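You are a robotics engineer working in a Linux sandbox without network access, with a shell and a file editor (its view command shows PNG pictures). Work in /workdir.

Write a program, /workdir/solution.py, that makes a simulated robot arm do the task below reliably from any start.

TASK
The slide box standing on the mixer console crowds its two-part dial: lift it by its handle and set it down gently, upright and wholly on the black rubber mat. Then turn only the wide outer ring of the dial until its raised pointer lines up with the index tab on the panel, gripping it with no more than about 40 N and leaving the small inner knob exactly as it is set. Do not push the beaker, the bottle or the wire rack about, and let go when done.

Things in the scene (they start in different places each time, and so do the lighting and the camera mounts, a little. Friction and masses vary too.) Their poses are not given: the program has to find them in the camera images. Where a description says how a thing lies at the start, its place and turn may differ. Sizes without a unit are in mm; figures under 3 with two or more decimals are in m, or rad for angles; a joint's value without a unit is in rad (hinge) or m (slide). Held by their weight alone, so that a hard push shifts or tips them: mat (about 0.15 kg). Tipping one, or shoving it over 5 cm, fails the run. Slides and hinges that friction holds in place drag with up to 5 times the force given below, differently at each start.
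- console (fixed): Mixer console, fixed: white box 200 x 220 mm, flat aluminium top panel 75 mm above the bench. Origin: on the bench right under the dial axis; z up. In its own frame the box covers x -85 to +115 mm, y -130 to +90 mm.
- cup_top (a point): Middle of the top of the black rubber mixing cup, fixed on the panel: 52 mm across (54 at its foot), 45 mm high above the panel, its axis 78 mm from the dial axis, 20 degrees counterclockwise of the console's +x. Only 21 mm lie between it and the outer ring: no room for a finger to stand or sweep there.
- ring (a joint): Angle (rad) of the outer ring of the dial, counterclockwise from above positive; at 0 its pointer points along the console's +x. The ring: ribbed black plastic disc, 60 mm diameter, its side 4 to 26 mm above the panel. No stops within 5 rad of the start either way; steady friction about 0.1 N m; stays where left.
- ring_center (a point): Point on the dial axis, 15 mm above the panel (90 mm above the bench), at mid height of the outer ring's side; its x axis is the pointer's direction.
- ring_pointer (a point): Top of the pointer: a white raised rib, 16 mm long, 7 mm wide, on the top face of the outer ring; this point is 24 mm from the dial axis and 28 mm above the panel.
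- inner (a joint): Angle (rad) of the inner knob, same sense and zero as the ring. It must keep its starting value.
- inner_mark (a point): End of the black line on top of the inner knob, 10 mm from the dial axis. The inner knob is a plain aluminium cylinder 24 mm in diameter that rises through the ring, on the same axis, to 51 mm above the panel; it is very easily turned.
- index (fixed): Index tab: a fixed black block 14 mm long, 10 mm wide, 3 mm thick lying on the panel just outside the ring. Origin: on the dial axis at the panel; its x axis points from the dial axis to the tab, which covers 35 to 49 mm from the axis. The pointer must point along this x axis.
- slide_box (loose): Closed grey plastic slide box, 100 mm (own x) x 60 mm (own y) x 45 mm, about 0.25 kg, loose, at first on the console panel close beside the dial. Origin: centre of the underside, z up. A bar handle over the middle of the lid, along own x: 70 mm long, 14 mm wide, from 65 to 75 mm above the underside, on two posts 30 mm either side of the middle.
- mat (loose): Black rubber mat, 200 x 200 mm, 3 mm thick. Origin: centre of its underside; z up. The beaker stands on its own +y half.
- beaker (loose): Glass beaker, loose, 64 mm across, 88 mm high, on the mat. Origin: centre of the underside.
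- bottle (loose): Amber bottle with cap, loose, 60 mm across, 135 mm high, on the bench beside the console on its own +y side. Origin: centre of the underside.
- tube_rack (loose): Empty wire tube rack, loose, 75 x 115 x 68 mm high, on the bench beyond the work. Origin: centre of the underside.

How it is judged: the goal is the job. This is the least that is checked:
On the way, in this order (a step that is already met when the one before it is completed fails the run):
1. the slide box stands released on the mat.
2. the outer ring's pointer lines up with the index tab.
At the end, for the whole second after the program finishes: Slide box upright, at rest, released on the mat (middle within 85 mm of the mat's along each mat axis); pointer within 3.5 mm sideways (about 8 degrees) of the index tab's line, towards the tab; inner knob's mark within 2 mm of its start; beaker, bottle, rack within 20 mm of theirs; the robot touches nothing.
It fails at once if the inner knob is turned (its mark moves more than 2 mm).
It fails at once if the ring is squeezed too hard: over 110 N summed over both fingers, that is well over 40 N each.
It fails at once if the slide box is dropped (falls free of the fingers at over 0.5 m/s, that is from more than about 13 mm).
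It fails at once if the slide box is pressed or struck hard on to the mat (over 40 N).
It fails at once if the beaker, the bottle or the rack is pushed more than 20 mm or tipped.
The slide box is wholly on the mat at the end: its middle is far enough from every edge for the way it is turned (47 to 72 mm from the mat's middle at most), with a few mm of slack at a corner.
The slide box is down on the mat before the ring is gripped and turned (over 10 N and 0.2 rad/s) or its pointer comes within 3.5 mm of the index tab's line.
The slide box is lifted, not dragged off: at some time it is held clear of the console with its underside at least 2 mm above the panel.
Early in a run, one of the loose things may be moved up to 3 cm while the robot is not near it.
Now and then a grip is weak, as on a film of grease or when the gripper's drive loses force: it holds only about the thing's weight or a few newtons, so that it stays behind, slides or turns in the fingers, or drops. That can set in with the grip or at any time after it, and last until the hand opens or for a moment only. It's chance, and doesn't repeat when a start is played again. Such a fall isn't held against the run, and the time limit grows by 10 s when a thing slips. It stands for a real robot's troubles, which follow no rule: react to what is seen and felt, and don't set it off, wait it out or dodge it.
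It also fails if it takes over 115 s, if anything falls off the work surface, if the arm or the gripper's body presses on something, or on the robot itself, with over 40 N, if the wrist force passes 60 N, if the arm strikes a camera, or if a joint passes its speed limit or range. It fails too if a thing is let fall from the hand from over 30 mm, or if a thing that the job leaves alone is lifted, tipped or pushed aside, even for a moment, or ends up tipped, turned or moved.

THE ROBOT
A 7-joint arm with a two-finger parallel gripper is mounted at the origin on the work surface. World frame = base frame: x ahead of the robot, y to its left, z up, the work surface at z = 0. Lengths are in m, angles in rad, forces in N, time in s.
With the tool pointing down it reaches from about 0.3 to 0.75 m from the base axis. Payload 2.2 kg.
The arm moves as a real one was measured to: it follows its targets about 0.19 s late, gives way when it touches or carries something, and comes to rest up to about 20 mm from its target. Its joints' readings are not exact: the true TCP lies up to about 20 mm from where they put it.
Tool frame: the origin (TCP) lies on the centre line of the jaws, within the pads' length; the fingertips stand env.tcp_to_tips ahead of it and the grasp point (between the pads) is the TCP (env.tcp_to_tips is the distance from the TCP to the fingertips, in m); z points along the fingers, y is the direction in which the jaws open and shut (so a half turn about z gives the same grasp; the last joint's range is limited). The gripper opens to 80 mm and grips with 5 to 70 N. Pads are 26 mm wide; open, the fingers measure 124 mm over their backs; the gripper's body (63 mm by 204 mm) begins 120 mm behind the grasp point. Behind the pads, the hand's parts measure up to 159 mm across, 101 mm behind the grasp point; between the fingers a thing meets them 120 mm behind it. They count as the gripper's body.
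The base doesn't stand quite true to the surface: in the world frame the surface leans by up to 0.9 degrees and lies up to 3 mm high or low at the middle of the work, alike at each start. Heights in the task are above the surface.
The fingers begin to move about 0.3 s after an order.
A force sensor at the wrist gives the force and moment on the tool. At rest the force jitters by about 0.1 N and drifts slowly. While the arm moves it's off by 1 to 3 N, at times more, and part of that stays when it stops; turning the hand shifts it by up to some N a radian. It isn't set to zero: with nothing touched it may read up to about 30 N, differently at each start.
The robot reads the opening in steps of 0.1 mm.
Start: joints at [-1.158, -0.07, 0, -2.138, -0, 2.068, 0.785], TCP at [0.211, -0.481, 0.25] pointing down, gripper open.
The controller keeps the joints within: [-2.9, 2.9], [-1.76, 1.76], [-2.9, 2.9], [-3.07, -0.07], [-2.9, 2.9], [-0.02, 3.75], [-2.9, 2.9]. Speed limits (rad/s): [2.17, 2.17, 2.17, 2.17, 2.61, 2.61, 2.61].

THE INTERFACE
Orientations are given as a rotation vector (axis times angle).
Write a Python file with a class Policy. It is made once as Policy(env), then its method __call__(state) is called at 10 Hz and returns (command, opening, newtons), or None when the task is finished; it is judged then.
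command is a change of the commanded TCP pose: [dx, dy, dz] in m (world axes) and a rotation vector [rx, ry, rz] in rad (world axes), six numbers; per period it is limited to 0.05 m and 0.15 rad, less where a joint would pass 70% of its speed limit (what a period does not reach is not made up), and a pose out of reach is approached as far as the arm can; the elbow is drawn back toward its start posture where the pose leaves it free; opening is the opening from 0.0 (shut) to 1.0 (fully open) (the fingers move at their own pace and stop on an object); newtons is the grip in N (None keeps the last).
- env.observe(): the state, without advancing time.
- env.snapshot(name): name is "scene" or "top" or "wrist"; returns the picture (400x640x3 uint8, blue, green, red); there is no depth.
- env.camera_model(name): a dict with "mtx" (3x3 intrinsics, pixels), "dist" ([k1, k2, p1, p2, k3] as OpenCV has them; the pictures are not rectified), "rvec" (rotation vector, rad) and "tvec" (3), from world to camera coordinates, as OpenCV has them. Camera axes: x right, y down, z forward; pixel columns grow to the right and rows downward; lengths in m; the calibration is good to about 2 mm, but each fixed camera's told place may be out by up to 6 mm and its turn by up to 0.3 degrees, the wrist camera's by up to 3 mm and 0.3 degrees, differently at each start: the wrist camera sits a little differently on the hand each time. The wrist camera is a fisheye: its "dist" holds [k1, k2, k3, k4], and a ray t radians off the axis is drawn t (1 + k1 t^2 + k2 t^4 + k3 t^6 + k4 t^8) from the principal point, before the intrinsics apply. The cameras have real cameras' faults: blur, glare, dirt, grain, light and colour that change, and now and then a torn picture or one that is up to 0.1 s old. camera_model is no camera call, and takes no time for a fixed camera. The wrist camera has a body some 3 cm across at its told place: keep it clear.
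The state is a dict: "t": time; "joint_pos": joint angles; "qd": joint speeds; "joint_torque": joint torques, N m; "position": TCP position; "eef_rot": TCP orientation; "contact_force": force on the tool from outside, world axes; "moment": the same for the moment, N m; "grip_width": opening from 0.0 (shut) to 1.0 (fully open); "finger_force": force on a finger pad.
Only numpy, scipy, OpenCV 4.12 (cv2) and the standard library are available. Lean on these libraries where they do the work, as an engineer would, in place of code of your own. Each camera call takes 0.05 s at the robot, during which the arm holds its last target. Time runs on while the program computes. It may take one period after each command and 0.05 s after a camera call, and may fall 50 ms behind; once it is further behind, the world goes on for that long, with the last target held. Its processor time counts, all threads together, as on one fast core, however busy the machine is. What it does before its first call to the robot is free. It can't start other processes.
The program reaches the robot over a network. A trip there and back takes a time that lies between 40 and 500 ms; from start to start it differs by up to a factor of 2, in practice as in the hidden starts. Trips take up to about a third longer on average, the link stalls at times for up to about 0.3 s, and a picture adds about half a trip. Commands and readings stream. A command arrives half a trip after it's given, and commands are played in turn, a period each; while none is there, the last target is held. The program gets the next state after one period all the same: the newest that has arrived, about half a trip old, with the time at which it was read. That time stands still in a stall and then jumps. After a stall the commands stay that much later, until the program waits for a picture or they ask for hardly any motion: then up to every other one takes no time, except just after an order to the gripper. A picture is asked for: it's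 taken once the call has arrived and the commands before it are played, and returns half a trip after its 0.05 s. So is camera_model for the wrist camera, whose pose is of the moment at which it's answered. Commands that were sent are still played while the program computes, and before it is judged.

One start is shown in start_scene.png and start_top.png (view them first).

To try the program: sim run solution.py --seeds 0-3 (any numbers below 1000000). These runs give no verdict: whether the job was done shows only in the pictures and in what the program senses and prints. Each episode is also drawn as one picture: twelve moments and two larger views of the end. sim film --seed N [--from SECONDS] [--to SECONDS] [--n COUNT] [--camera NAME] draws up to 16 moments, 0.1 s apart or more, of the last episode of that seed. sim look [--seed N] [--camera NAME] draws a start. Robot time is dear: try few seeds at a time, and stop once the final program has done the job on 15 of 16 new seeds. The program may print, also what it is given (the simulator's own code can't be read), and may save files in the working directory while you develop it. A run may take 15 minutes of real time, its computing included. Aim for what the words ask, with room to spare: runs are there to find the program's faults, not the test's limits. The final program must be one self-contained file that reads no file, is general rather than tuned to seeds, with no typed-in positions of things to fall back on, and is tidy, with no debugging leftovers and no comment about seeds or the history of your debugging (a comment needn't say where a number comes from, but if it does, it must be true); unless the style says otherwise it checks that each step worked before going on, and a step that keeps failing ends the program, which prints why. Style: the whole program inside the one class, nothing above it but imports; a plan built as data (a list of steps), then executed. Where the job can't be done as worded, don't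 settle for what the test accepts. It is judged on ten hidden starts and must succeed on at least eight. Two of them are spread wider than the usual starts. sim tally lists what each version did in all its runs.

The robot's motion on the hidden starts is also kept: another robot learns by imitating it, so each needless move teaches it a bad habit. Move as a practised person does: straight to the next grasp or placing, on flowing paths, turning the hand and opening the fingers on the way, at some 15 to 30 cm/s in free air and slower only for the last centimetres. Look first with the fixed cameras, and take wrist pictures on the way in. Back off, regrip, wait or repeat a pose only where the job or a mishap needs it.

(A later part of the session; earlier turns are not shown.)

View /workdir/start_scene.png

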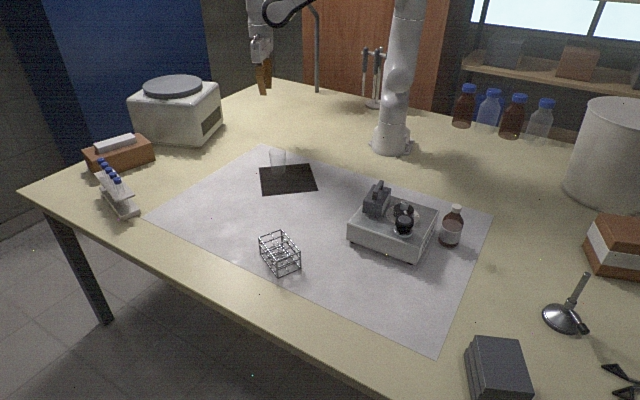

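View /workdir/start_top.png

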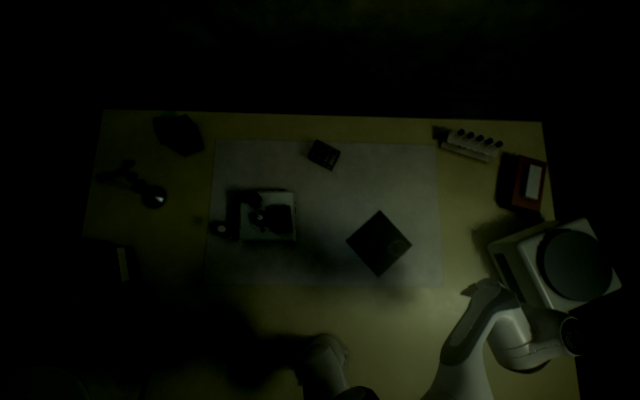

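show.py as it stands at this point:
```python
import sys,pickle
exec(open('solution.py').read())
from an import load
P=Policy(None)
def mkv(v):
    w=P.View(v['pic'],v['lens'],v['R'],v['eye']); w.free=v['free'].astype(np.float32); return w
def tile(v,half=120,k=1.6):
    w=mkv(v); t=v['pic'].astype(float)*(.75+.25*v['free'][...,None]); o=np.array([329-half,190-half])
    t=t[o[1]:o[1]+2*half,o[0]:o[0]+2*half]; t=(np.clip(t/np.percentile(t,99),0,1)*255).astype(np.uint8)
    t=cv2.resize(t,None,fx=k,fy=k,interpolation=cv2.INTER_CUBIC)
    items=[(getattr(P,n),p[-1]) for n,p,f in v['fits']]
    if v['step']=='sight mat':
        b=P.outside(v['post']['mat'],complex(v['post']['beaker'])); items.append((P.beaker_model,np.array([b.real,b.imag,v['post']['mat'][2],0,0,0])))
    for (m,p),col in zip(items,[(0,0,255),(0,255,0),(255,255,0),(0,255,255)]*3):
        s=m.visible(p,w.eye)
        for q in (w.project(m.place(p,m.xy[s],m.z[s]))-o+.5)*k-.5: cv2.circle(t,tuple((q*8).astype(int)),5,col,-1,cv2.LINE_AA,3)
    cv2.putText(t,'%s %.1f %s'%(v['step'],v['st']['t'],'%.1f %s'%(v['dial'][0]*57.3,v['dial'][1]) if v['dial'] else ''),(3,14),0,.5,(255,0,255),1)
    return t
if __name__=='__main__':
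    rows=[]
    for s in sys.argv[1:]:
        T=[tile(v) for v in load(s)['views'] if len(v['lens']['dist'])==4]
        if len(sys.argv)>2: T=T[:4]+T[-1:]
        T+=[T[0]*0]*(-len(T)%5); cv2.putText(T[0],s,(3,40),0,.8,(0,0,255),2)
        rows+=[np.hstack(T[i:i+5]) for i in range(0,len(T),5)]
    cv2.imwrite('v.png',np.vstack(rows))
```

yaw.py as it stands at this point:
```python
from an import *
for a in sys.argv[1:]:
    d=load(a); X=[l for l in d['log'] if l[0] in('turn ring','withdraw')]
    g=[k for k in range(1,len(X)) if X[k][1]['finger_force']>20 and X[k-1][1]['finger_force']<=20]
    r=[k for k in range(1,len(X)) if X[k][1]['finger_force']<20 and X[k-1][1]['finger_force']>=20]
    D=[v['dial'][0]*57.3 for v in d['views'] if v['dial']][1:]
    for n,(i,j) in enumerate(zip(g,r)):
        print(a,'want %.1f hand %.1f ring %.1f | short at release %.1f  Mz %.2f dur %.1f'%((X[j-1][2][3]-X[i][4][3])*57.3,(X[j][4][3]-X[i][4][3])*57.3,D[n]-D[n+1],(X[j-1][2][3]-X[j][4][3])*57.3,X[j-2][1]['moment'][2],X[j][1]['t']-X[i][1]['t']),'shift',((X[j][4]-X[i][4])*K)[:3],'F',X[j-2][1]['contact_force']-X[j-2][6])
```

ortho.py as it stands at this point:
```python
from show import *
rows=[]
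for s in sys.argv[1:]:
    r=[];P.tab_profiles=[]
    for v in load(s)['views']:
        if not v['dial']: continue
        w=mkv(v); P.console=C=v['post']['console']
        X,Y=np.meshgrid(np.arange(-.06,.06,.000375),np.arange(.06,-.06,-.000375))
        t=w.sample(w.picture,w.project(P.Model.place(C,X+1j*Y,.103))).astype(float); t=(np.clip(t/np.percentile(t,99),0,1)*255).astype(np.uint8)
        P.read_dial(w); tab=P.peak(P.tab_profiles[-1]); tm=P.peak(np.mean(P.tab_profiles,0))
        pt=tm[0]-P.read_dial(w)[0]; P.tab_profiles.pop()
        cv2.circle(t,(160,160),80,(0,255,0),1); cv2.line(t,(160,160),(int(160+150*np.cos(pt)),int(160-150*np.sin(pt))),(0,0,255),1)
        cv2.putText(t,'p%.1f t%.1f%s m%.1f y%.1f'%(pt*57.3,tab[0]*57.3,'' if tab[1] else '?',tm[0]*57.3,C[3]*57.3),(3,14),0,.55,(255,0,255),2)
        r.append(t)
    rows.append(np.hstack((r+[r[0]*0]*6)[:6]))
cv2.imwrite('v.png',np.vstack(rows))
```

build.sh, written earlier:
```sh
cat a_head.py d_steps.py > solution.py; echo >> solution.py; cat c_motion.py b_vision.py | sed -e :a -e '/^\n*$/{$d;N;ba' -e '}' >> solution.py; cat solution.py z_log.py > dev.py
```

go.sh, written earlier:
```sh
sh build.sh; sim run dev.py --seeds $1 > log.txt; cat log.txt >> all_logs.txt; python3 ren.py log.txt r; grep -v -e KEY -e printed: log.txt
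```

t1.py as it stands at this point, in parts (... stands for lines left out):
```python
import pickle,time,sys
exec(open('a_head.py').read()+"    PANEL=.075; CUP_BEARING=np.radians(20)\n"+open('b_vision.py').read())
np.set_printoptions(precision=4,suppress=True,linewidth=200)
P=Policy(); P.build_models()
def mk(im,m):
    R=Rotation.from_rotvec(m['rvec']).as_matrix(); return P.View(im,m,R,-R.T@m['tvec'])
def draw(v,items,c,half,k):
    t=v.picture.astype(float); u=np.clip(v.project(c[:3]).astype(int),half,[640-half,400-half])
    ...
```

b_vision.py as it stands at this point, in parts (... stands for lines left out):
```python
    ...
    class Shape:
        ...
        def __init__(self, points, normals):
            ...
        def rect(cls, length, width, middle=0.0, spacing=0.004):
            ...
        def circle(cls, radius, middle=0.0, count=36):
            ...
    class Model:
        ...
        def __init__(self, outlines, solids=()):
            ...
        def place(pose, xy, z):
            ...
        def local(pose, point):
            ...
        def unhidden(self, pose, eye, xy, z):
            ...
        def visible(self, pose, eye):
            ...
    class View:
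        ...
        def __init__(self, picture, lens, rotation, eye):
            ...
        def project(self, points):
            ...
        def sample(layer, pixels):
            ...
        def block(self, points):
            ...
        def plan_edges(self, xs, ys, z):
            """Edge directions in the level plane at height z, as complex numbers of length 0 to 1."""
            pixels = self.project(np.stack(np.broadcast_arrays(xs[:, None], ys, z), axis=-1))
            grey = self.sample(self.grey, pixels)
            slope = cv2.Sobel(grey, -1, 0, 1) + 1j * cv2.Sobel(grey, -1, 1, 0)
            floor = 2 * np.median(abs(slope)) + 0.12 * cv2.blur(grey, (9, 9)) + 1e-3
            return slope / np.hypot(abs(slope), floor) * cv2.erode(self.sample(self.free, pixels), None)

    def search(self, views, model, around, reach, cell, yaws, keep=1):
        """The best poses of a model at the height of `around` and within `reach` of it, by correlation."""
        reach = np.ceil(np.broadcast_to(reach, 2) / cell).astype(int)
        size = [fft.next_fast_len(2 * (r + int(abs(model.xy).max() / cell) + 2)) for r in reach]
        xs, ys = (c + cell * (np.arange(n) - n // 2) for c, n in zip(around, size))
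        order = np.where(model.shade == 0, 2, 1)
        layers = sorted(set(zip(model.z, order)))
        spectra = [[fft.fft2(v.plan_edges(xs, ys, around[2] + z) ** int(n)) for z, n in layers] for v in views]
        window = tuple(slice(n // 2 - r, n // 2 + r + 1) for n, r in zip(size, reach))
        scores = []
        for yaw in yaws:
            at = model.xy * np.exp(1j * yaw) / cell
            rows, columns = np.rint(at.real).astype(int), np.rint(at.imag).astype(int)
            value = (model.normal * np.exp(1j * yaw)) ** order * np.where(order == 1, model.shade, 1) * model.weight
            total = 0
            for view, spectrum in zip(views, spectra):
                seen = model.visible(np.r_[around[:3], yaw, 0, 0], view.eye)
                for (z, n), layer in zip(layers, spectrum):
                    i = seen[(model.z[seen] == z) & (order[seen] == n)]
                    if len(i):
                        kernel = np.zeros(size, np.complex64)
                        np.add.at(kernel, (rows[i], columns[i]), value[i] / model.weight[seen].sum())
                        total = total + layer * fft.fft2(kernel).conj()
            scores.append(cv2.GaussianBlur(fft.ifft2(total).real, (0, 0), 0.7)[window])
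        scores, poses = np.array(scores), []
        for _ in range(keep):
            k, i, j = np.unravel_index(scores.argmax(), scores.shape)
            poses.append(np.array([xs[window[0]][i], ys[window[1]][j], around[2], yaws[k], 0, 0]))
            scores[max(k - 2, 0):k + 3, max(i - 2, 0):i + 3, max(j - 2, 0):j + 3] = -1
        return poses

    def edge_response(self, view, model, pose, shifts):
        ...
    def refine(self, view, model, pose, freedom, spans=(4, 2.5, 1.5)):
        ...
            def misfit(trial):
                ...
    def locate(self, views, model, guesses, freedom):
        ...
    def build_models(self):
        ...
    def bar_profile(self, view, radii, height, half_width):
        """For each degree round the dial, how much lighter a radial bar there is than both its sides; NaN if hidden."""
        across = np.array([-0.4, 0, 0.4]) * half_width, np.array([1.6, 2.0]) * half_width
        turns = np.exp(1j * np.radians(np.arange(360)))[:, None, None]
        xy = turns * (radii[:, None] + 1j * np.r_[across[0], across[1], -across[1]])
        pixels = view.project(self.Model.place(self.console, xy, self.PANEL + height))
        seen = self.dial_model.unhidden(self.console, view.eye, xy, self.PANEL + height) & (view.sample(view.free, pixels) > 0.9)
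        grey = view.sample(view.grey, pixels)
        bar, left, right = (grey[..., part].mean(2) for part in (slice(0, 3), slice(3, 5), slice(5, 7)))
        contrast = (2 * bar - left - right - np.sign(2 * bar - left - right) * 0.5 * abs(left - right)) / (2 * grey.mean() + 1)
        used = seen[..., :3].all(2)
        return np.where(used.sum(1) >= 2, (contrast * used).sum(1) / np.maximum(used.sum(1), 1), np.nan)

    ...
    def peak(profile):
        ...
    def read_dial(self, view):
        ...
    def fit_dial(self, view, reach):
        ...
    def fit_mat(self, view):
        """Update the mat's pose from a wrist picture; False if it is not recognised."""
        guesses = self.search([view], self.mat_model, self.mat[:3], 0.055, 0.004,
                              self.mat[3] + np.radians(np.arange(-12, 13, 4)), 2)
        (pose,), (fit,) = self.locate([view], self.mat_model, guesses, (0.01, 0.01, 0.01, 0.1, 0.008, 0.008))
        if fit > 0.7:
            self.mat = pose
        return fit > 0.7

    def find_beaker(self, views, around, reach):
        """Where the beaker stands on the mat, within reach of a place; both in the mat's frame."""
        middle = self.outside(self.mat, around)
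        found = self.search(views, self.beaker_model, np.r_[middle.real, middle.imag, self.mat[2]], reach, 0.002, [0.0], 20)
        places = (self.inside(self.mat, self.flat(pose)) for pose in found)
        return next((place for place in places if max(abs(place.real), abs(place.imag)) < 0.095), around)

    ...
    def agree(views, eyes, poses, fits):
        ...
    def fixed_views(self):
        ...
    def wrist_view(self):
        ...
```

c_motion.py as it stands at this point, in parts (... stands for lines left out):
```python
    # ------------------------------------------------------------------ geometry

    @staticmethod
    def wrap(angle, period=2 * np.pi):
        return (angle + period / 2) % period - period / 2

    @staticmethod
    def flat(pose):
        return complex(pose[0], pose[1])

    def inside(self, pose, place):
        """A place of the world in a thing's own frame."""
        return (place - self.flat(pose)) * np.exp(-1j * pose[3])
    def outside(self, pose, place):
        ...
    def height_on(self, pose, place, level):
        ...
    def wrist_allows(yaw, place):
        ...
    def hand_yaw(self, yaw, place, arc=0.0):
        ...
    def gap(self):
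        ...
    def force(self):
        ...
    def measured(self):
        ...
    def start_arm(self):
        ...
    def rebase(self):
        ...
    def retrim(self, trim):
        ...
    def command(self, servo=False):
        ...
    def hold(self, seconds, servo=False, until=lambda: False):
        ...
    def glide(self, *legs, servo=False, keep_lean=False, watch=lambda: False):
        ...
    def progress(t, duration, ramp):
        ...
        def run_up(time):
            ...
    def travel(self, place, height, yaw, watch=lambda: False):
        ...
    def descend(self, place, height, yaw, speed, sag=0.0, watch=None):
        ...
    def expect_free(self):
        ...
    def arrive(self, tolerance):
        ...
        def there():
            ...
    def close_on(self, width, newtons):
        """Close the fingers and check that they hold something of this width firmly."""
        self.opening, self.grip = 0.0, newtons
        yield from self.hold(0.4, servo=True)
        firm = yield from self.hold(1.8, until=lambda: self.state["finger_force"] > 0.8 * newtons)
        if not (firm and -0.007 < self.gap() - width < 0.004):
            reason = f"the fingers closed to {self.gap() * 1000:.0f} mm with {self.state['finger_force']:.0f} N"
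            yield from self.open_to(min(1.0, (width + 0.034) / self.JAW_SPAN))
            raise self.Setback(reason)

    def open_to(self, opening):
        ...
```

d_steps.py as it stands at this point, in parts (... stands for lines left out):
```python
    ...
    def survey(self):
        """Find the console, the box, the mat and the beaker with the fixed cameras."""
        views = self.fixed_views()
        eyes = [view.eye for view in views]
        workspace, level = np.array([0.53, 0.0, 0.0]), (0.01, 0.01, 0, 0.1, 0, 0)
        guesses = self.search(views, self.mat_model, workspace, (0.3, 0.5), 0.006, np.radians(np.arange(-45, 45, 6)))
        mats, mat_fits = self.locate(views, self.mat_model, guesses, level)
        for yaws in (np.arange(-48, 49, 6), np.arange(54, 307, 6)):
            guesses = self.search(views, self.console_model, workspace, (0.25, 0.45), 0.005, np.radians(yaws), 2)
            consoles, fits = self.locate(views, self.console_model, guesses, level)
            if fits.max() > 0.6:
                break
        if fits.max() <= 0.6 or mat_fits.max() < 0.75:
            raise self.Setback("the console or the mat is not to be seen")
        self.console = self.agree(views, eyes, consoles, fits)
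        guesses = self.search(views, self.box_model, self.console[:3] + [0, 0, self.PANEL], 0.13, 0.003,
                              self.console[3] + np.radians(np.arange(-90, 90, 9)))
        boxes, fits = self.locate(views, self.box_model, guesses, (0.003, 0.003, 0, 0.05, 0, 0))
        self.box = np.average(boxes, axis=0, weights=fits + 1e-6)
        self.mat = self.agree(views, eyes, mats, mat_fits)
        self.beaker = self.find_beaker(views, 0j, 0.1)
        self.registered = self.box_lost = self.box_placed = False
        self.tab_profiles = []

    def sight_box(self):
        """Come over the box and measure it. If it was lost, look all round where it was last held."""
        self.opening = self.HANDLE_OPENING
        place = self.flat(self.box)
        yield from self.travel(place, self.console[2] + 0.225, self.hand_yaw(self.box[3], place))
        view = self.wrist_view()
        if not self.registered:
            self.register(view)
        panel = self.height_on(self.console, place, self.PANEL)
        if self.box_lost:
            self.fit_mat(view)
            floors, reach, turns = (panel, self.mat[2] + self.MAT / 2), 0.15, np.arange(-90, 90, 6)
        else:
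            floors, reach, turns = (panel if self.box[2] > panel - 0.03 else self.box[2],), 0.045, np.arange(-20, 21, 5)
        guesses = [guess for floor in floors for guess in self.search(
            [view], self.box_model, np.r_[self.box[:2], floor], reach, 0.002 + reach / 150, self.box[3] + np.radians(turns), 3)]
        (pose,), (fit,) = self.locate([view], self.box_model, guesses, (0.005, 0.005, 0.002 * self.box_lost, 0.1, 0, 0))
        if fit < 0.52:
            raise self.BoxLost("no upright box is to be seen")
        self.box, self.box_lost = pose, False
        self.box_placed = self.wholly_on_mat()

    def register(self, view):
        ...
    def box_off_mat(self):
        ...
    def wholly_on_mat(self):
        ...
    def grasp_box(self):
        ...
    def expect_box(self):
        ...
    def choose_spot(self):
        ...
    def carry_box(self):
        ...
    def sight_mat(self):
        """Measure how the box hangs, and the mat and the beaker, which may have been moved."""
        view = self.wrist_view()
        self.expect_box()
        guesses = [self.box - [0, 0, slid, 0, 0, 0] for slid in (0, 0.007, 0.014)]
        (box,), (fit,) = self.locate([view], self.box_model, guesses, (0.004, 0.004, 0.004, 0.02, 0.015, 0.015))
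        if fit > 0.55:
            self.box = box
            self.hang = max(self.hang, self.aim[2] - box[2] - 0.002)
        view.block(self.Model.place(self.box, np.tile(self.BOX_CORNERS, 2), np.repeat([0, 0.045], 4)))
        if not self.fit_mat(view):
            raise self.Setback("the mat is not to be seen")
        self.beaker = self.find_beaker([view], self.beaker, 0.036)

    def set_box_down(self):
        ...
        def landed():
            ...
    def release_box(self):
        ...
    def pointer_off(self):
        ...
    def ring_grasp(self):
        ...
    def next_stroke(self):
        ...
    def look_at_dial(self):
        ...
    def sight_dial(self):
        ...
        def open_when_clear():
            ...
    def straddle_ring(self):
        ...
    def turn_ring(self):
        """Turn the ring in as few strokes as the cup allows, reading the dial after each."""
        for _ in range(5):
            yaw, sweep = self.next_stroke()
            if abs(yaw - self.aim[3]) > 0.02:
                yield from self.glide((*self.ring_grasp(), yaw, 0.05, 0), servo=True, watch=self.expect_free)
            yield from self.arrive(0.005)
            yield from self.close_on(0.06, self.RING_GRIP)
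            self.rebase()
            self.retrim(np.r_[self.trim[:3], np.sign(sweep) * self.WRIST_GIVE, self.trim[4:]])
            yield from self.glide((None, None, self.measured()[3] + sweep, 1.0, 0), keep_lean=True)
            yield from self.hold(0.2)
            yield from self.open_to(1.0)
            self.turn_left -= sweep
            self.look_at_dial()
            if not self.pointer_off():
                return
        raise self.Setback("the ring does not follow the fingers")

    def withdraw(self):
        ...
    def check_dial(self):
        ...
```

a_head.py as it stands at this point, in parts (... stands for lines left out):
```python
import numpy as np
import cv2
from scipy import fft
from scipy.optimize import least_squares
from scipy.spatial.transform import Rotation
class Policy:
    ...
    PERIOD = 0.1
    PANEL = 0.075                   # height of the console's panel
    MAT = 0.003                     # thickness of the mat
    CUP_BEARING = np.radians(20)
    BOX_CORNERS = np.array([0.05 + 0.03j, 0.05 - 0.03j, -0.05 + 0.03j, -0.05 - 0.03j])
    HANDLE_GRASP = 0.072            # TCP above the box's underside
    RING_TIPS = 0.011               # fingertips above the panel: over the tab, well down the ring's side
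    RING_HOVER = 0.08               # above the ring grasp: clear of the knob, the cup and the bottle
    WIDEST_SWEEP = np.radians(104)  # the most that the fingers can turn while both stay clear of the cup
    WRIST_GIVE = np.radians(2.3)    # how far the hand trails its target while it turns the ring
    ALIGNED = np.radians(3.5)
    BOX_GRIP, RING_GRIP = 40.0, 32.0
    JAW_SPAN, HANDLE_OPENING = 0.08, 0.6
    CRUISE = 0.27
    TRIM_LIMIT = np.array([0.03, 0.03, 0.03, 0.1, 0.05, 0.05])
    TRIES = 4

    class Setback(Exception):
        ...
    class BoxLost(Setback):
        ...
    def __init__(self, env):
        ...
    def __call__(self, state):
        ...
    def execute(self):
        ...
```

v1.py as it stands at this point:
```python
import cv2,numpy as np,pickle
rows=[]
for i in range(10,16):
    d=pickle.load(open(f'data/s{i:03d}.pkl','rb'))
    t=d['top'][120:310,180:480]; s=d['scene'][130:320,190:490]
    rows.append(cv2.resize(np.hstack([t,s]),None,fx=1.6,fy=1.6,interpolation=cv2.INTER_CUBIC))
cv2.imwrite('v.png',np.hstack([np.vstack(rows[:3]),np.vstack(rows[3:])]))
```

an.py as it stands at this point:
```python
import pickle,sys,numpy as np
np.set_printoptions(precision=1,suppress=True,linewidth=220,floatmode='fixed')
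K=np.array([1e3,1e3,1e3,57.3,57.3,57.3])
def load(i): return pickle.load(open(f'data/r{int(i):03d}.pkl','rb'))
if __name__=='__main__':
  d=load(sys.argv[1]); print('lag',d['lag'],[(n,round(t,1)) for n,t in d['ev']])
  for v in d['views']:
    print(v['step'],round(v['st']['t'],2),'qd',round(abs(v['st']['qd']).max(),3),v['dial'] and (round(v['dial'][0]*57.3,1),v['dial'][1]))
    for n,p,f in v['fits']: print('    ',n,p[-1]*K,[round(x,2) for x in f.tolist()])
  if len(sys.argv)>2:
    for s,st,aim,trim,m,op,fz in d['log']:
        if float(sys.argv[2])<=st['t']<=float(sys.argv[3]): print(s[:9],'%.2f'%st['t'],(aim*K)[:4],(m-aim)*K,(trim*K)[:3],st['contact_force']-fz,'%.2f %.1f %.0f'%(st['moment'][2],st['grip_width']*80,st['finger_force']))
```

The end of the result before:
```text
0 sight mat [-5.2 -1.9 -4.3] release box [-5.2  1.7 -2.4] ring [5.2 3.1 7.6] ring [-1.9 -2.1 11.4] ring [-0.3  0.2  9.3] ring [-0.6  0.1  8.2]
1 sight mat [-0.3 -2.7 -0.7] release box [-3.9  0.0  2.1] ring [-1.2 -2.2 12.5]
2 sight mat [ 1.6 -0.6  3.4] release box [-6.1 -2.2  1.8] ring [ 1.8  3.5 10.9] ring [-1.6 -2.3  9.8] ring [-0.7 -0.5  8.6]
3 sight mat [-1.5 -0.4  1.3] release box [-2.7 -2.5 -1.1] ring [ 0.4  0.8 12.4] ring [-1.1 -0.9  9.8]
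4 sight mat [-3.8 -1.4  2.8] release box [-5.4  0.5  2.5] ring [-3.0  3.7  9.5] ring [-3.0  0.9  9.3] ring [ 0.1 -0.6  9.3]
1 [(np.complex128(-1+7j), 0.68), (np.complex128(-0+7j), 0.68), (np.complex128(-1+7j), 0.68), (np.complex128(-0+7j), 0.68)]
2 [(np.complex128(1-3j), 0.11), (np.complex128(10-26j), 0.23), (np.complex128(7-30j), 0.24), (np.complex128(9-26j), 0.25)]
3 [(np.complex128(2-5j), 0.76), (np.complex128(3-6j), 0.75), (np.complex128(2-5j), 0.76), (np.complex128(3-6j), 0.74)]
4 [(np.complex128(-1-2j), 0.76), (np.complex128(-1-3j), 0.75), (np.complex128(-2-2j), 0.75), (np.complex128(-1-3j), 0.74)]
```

```bash
cd /workdir; python3 - <<'E'
from show import *
d=load(2); V=d['views']
for v in V[1:5]: print(v['step'],v['post']['beaker'],v['post']['mat'])
T=[]
for v in V[2:5]:
    w=mkv(v); t=cv2.convertScaleAbs(v['pic'],alpha=1.6); M=V[3]['post']['mat']
    for b,c in ((V[3]['pre']['beaker'],(0,0,255)),):
        m=P.outside(M,complex(b)); p=np.r_[m.real,m.imag,M[2],0,0,0]; B=P.beaker_model; s=B.visible(p,w.eye)
        for q in w.project(B.place(p,B.xy[s],B.z[s]))[::2]: t[int(q[1]),int(q[0])]=c
    T.append(cv2.resize(t[:330,220:540],None,fx=2,fy=2))
cv2.imwrite('v.png',np.hstack(T))
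E
```

View /workdir/v.png

```text
survey 0j [ 0.6 -0.2  0.0  0.4  0.0  0.0]
sight box 0j [ 0.6 -0.2  0.0  0.4  0.0  0.0]
sight mat (0.0009036316831610644-0.027842116474528073j) [ 0.6 -0.2  0.0  0.3  0.0  0.0]
release box (0.0009036316831610644-0.027842116474528073j) [ 0.6 -0.2  0.0  0.3  0.0  0.0]
```

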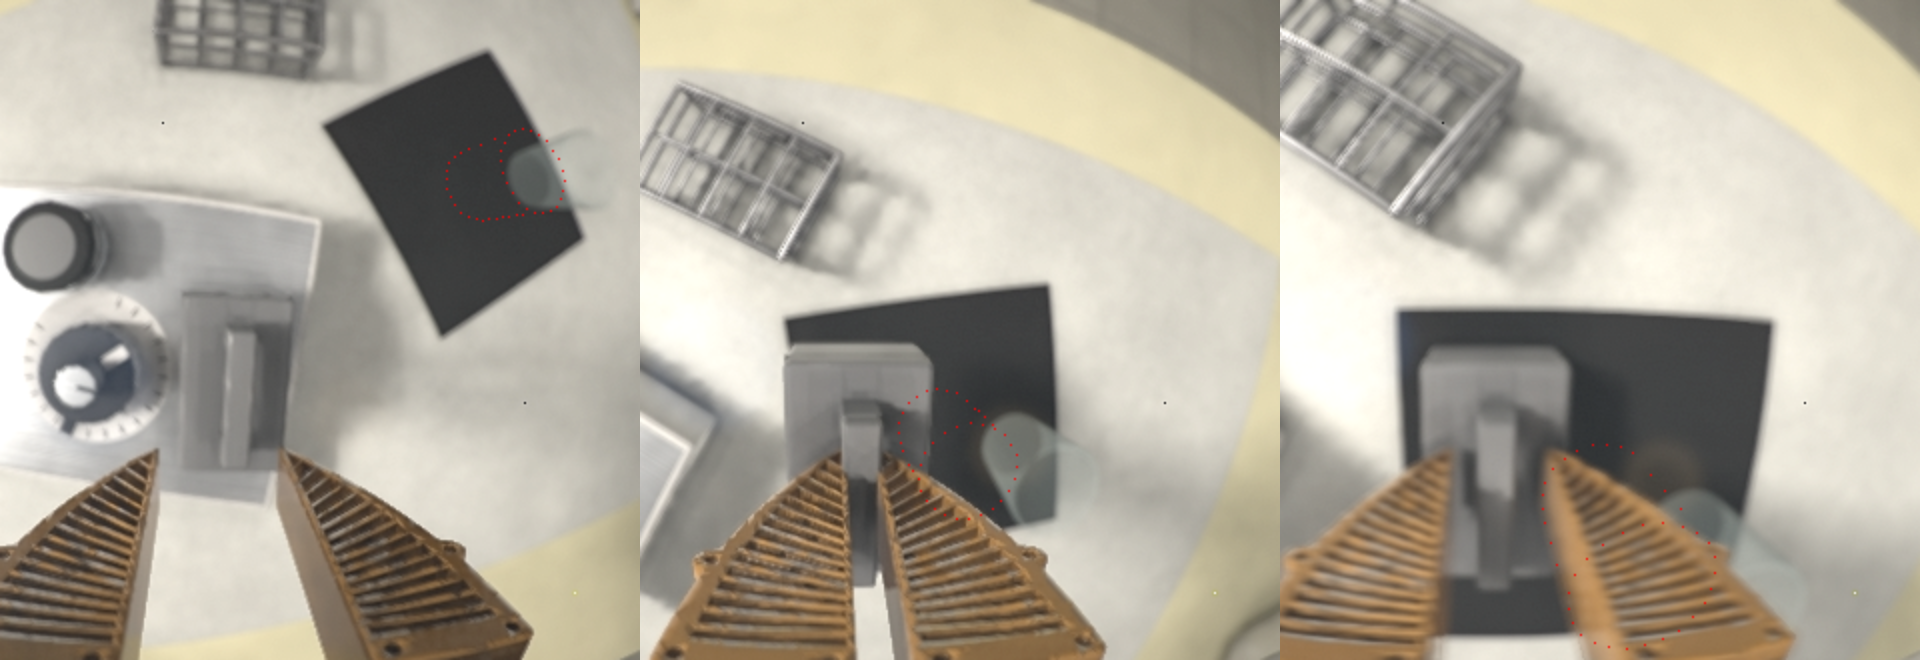

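```bash
cd /workdir; python3 - <<'E'
s=open('b_vision.py').read()
i=s.index('    def find_beaker'); j=s.index('    @staticmethod\n    def agree')
s=s[:i]+'''    def find_beaker(self, views, limit):
        """The beaker's likeliest place in the mat's frame, up to `limit` along either axis, and how well it fits there."""
        def on_mat(places):
            places = self.inside(self.mat, places)
            return np.maximum(abs(places.real), abs(places.imag)) < limit

        guesses = self.search(views, self.beaker_model, self.mat[:3], 1.42 * limit, 0.002, [0.0], 3, on_mat)
        poses, fits = self.locate(views, self.beaker_model, guesses, (0.002, 0.002, 0, 0, 0, 0))
        return self.inside(self.mat, self.flat(poses[fits.argmax()])), fits.max()

'''+s[j:]
s=s.replace('''        if fit > 0.7:
            self.mat = pose
        return fit > 0.7
''','''        if fit < 0.7:
            return False
        self.mat = pose
        beaker, fit = self.find_beaker([view], 0.09)
        if fit > 0.5:
            self.beaker = beaker
        return True
''').replace("Update the mat's pose from a wrist picture; False if it is not recognised.","Update the mat's pose, and the beaker's place if it shows, from a wrist picture; False if no mat is seen.")
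s=s.replace("yaws, keep=1):","yaws, keep=1, allowed=lambda places: True):")
s=s.replace("scores, poses = np.array(scores), []","xs, ys = xs[window[0]], ys[window[1]]\n        scores, poses = np.where(allowed(xs[:, None] + 1j * ys), scores, -1), []").replace("xs[window[0]][i], ys[window[1]][j]","xs[i], ys[j]")
# pointer must be well in sight
s=s.replace("return np.where(used.sum(1) >= 2,","return np.where(used.sum(1) >= 3,")
s=s.replace("seen = self.dial_model.unhidden(self.console, view.eye, xy, self.PANEL + height) &","seen = self.dial_model.unhidden(self.console, view.eye, xy, self.PANEL + height - 0.001) &")
open('b_vision.py','w').write(s)
s=open('d_steps.py').read()
s=s.replace("self.beaker = self.find_beaker(views, 0j, 0.1)","self.beaker, _ = self.find_beaker(views, 0.072)")
s=s.replace("        self.beaker = self.find_beaker([view], self.beaker, 0.036)\n","")
s=s.replace("            self.fit_mat(view)\n","").replace("            self.register(view)\n","            self.register(view)\n        self.fit_mat(view)\n")
s=s.replace("self.measured()[3] + sweep, 1.0, 0)","self.measured()[3] + self.CREEP * sweep, 1.0, 0)")
open('d_steps.py','w').write(s)
s=open('a_head.py').read()
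s=s.replace("    ALIGNED = np.radians(3.5)","    CREEP = 1.02                    # the hand's turn for each unit of the ring's\n    ALIGNED = np.radians(4)")
open('a_head.py','w').write(s)
s=open('c_motion.py').read()
s=s.replace("        yield from self.hold(0.4, servo=True)\n        firm = yield from self.hold(1.8,","        firm = yield from self.hold(2.2,")
open('c_motion.py','w').write(s)
E
sh build.sh; cat > t4.py <<'E'
from show import *
import time
class E:
    def __init__(s,d): s.d=d
    def snapshot(s,n): return s.d[n]
    def camera_model(s,n): return s.d[n+'_m']
fb=P.find_beaker
def f(v,l):
    r=fb(v,l); print(np.round(r[0]*1e3),round(float(r[1]),2),end=' | '); return r
P.find_beaker=f
for i in range(16):
    P.env=E(pickle.load(open(f'data/s{i:03d}.pkl','rb'))); t=time.time(); P.survey(); print(i,round(time.time()-t,2))
for s in range(5):
    V=load(s)['views']; P.tab_profiles=[]
    for v in V:
        w=mkv(v)
        if v['step']=='sight box': P.mat=v['post']['mat']; t=time.time(); print(s,P.fit_mat(w),P.mat*1e3,round(time.time()-t,2))
        if v['step']=='sight mat': P.mat=v['pre']['mat']; w.block(P.Model.place(v['post']['box'],np.tile(P.BOX_CORNERS,2),np.repeat([0,.045],4))); print(s,P.fit_mat(w),P.mat*1e3)
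        if v['dial']: P.console=v['post']['console']; r=P.read_dial(w); print('   ',v['step'],round(r[0]*57.3,1),r[1])
E
OMP_NUM_THREADS=1 python3 t4.py
```

```text
(-56+2j) 0.93 | 0 1.5
(-15+50j) 0.75 | 1 1.59
(-29-63j) 0.41 | 2 1.75
(63-14j) 0.71 | 3 1.48
(62-55j) 0.66 | 4 1.74
(4-62j) 0.74 | 5 1.71
(56+33j) 0.82 | 6 1.68
(-58+42j) 0.56 | 7 1.52
(11+54j) 0.9 | 8 1.62
(-21-56j) 0.88 | 9 1.72
(-57+25j) 0.83 | 10 1.77
(64-6j) 0.59 | 11 1.52
(-49-59j) 0.8 | 12 1.53
(51-63j) 0.52 | 13 1.77
(-63+20j) 0.74 | 14 1.77
(58+26j) 0.81 | 15 1.68
(-59-0j) 0.72 | 0 True [ 583.8 -233.6    5.5 -141.8    5.0  -10.1] 0.28
    sight box -175.2 True
(-65+8j) 0.69 | 0 True [ 580.0 -234.3    3.1 -138.9   -7.1   -0.5]
    sight dial -173.3 True
    turn ring -85.3 True
    turn ring -4.1 True
    sight dial -4.0 True
    turn ring -3.6 True
    sight dial -3.4 True
    turn ring -2.8 True
(-17+63j) 0.43 | 1 True [ 549.9  203.3   -4.1 -577.8   -6.8   -8.3] 0.27
    sight box 89.3 True
(-17+60j) 0.69 | 1 True [ 561.1  208.1    7.4 -582.6   -5.5  -13.1]
    sight dial 88.8 True
    turn ring -0.0 True
    check dial 1.0 True
(-24-67j) 0.44 | 2 True [ 643.0 -176.7    6.5  335.6  -11.7  -22.0] 0.29
    sight box -149.2 True
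(-27-61j) 0.56 | 2 True [ 638.7 -178.4    5.7  336.0    0.9   -2.4]
    sight dial -147.6 True
    turn ring -72.0 True
    turn ring 171.9 False
    turn ring 168.9 False
    check dial 1.6 True
(59-10j) 0.61 | 3 True [ 574.1  226.3   -3.6 -576.3   -8.7   -4.1] 0.29
    sight box 132.2 True
(65-22j) 0.76 | 3 True [ 581.6  227.1    9.7 -572.9    5.6   -9.9]
    sight dial 132.9 True
    turn ring 64.6 True
    turn ring 0.3 True
    check dial 1.1 True
(61-60j) 0.34 | 4 True [ 598.3 -226.9    2.3 -478.4    8.4  -27.3] 0.4
    sight box -164.2 True
(57-57j) 0.74 | 4 True [ 589.8 -229.1    1.3 -475.1   -9.6  -13.4]
    sight dial -162.2 True
    turn ring -80.9 True
    turn ring -30.4 False
    turn ring -40.6 False
    check dial 1.3 True
```

```bash
cd /workdir; sed -i 's/        if fit > 0.5:\n            self.beaker/X/' b_vision.py; python3 - <<'E'
s=open('b_vision.py').read()
s=s.replace("if fit > 0.5:\n            self.beaker","if fit > 0.45:\n            self.beaker")
open('b_vision.py','w').write(s)
E
sh go.sh 5-12 | grep -v drawn; python3 st.py 5 6 7 8 9 10 11 12;  python3 yaw.py 5 6 7 8 9 10 11 12
```

```text
seed 5: ran (31.52 s, 1.06 s of it while the program computed)
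  peaks (forces smoothed over 0.04 s; joint_speed as a share of its limit): {'wrist_N': 10.21, 'joint_speed': 0.42}
    Done after 29.4 s.
seed 6: ran (29.96 s, 1.54 s of it while the program computed)
  peaks (forces smoothed over 0.04 s; joint_speed as a share of its limit): {'wrist_N': 6.55, 'joint_speed': 0.22}
    8.2 s, carry box: the box has slipped out of the fingers
    23.3 s, sight dial: the dial cannot be read
    24.8 s, sight dial: the dial cannot be read
    26.3 s, sight dial: the dial cannot be read
    27.9 s, sight dial: the dial cannot be read
    Giving up: 'sight dial' keeps failing.
seed 7: ran (33.04 s, 0.92 s of it while the program computed)
  peaks (forces smoothed over 0.04 s; joint_speed as a share of its limit): {'wrist_N': 9.19, 'joint_speed': 0.41}
    Done after 31.0 s.
seed 8: ran (33.17 s, 1.12 s of it while the program computed)
  peaks (forces smoothed over 0.04 s; joint_speed as a share of its limit): {'wrist_N': 7.17, 'joint_speed': 0.43}
    Done after 31.0 s.
seed 9: ran (34.75 s, 1.05 s of it while the program computed)
  peaks (forces smoothed over 0.04 s; joint_speed as a share of its limit): {'wrist_N': 7.02, 'joint_speed': 0.42}
    Done after 32.5 s.
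seed 10: ran (30.41 s, 1.08 s of it while the program computed)
  peaks (forces smoothed over 0.04 s; joint_speed as a share of its limit): {'wrist_N': 9.54, 'joint_speed': 0.42}
    Done after 28.5 s.
seed 11: ran (44.48 s, 1.68 s of it while the program computed)
  peaks (forces smoothed over 0.04 s; joint_speed as a share of its limit): {'wrist_N': 8.31, 'joint_speed': 0.59}
    36.1 s, check dial: the pointer is 7 degrees short of the tab
    Done after 42.3 s.
seed 12: ran (34.67 s, 1.17 s of it while the program computed)
  peaks (forces smoothed over 0.04 s; joint_speed as a share of its limit): {'wrist_N': 9.86, 'joint_speed': 0.43}
    Done after 32.6 s.
8 run
  5 T29 lag4.0 grasp[ 3.7 -0.3  0.4]F-0 hang72/73 touch+0.1 edge27 bk44 dbk16 ringtop[ 1.1 -1.5] closeF[3, 2] Mz0.94 tips[11, 11] dial-163.0? -135.7 -65.7 23.9? -1.4 | m0.98 c0.84 b0.80 b0.74 d0.90 m0.98 b0.78 b0.80 b0.71 m0.98 b0.76 b0.79 d0.91 d0.84 d0.86 d0.88
  6 T28 lag5.0 grasp[1.3 0.1 0.9]F-0 grasp[ 1.0 -0.5  1.4]F1 hang73/70 touch-1.6 edge24 bk46 dbk11 dial124.4 -58.8? -57.7? 126.0? 126.1? -58.8? 126.0? -57.9? -58.6? | m0.97 c0.78 b0.74 b0.82 d0.76 m0.97 b0.82 b0.66 m0.97 b0.83 b0.65 b0.68 m0.95 b0.51 b0.63 d0.78 d0.78 d0.79 d0.79 d0.79 d0.79 d0.79 d0.79
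  7 T31 lag3.7 grasp[ 2.8 -1.6  0.2]F-0 hang72/69 touch+4.1 edge19 bk29 dbk30 ringtop[ 0.7 -2.3] closeF[4, 1] Mz0.47 tips[10, 8] dial140.5 140.3 67.5 -0.4 -0.1 | m0.98 c0.83 b0.81 b0.65 d0.86 m0.97 b0.35 b0.73 b0.84 m0.98 b0.58 b0.80 d0.87 d0.91 d0.84 d0.89
  8 T31 lag4.1 grasp[2.9 1.6 2.0]F-0 hang74/74 touch+1.6 edge28 bk45 dbk11 ringtop[-3.0  0.6] closeF[5, 3] Mz0.40 tips[11, 11] dial141.4 142.5 66.1 -2.4 -1.6 | m0.98 c0.74 b0.81 b0.90 d0.87 m0.98 b0.67 b0.81 b0.89 m0.98 b0.74 b0.83 d0.88 d0.89 d0.86 d0.89
  9 T33 lag4.0 grasp[ 2.9 -1.7  0.1]F1 hang72/67 touch-0.2 edge31 bk38 dbk11 ringtop[-3.1  2.0] closeF[1, 2] Mz0.69 tips[11, 10] dial170.9 169.3 81.6 -3.1 -2.2 | m0.98 c0.79 b0.74 b0.90 d0.89 m0.97 b0.57 b0.67 b0.68 m0.98 b0.60 b0.71 d0.89 d0.90 d0.90 d0.91
 10 T28 lag4.0 grasp[2.4 0.9 0.9]F-0 hang73/74 touch+2.5 edge21 bk47 dbk6 ringtop[0.9 0.2] closeF[5, 0] Mz0.85 tips[12, 8] dial151.1 151.8 70.8 -1.2 0.9 | m0.98 c0.85 b0.79 b0.83 d0.91 m0.98 b0.52 b0.83 b0.72 m0.99 b0.73 b0.81 d0.89 d0.87 d0.85 d0.88
 11 T42 lag4.0 grasp[2.6 1.1 1.9]F-0 hang74/74 touch+1.4 edge26 bk46 dbk4 ringtop[1.1 0.3] closeF[6, 1, 3, 2, 4] Mz1.08 tips[12, 9, 9, 9, 14] dial-127.4 -125.7 -62.0 -4.4 -4.5 -88.1? 6.7 -177.3? -0.4 | m0.98 c0.78 b0.81 b0.59 d0.90 m0.98 b0.48 b0.73 b0.74 m0.98 b0.56 b0.63 d0.82 d0.84 d0.86 d0.86 d0.87 d0.85 d0.85 d0.87
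 12 T33 lag4.0 grasp[0.3 1.6 1.3]F-0 hang73/72 touch+2.0 edge26 bk42 dbk12 ringtop[-2.9 -1.4] closeF[1, 3, 3] Mz0.97 tips[11, 10, 11] dial164.9 165.0 77.5 -5.3 1.1 2.1 | m0.98 c0.82 b0.81 b0.79 d0.87 m0.97 b0.80 b0.74 b0.80 m0.98 b0.72 b0.69 d0.92 d0.85 d0.85 d0.87 d0.90
5 want -69.2 hand -70.2 ring -69.9 | short at release 1.1  Mz 0.47 dur 2.8 shift [ 2.0 -1.8  0.3] F [-1.0  0.4  1.2]
5 want -67.0 hand -68.5 ring -89.6 | short at release 1.4  Mz 0.33 dur 2.8 shift [-0.3 -3.3 -0.0] F [-0.1 -1.2 -1.2]
7 want 71.5 hand 71.8 ring 72.8 | short at release -0.3  Mz -0.32 dur 2.5 shift [ 0.0  3.1 -0.4] F [-5.7  1.7  3.9]
7 want 68.8 hand 69.3 ring 67.9 | short at release -0.5  Mz -0.35 dur 2.5 shift [-0.2  0.7 -0.4] F [-1.6 -0.8 -0.6]
8 want 72.7 hand 73.2 ring 76.4 | short at release -0.5  Mz -0.34 dur 2.6 shift [ 0.4 -0.5 -0.0] F [-1.2 -0.0  0.1]
8 want 67.5 hand 67.6 ring 68.5 | short at release -0.1  Mz -0.35 dur 2.5 shift [ 0.6 -0.5  0.1] F [-0.9 -1.4 -0.4]
9 want 86.4 hand 86.8 ring 87.8 | short at release -0.4  Mz -0.32 dur 2.9 shift [ 0.6 -1.5 -0.3] F [ 1.0 -2.8 -0.8]
9 want 83.2 hand 83.6 ring 84.6 | short at release -0.4  Mz -0.25 dur 2.8 shift [-0.5  0.5 -0.2] F [-2.9 -0.7  2.1]
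10 want 77.4 hand 78.2 ring 81.0 | short at release -0.8  Mz -0.00 dur 2.6 shift [-0.0  2.8 -0.1] F [-5.0 -0.1  4.6]
10 want 72.2 hand 73.0 ring 72.0 | short at release -0.9  Mz 0.07 dur 2.5 shift [ 0.2 -0.8  0.0] F [-1.2 -2.2  0.1]
11 want -64.1 hand -65.4 ring -63.7 | short at release 1.3  Mz 0.46 dur 2.7 shift [ 1.3 -5.6  0.1] F [-3.4  2.0  1.3]
11 want -63.2 hand -64.2 ring -57.6 | short at release 0.9  Mz 0.46 dur 2.8 shift [ 0.4 -0.7 -0.2] F [-0.3  0.6 -0.7]
11 want -4.5 hand -4.7 ring 0.1 | short at release 0.3  Mz 0.47 dur 1.4 shift [-0.0 -0.0 -0.0] F [ 2.0 -0.6 -2.1]
11 want -4.6 hand -4.3 ring 83.6 | short at release -0.2  Mz 0.48 dur 1.3 shift [-0.0  0.0 -0.0] F [ 1.6 -0.6 -2.3]
11 want 6.8 hand 7.1 ring -94.8 | short at release -0.3  Mz -0.44 dur 1.4 shift [-0.1 -0.0 -0.1] F [-4.3 -0.7  5.7]
12 want 84.2 hand 85.2 ring 87.5 | short at release -1.1  Mz -0.55 dur 2.7 shift [ 0.2  1.9 -0.2] F [-5.9  4.0  6.5]
12 want 79.1 hand 79.6 ring 82.8 | short at release -0.5  Mz -0.54 dur 2.6 shift [0.1 0.2 0.0] F [-2.7  1.5  2.6]
12 want -5.4 hand -6.1 ring -6.3 | short at release 0.8  Mz -0.05 dur 1.2 shift [-0.0 -0.0 -0.0] F [-1.6  0.0  1.0]
```

```bash
cd /workdir; python3 ortho.py 5 6 10 11 12
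```

View /workdir/v.png

```text
Traceback (most recent call last):
  File "/workdir/ortho.py", line 7, in <module>
    w=mkv(v); P.console=C=v['post']['console']
                          ~^^^^^^^^
KeyError: 'post'
```

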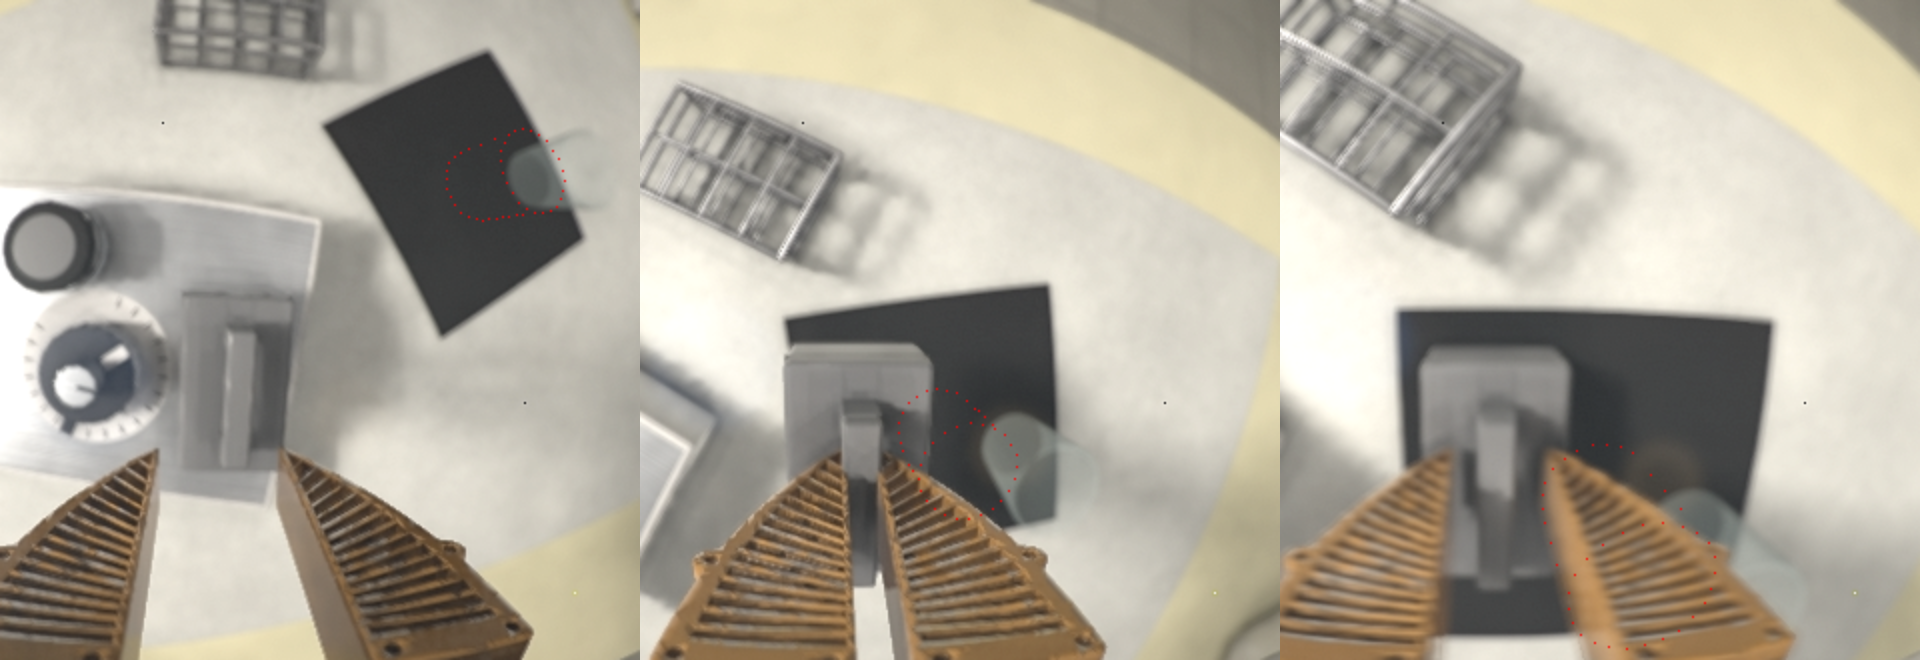

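```bash
cd /workdir; python3 - <<'E'
s=open('an.py').read()
s=s.replace("def load(i): return pickle.load(open(f'data/r{int(i):03d}.pkl','rb'))","""def load(i):
    d=pickle.load(open(f'data/r{int(i):03d}.pkl','rb')); V=d['views']
    for k,v in enumerate(V):
        if 'post' not in v: v['post']=V[k+1]['pre']
    return d""")
open('an.py','w').write(s)
E
python3 ortho.py 5 6 10 11 12
```

View /workdir/v.png

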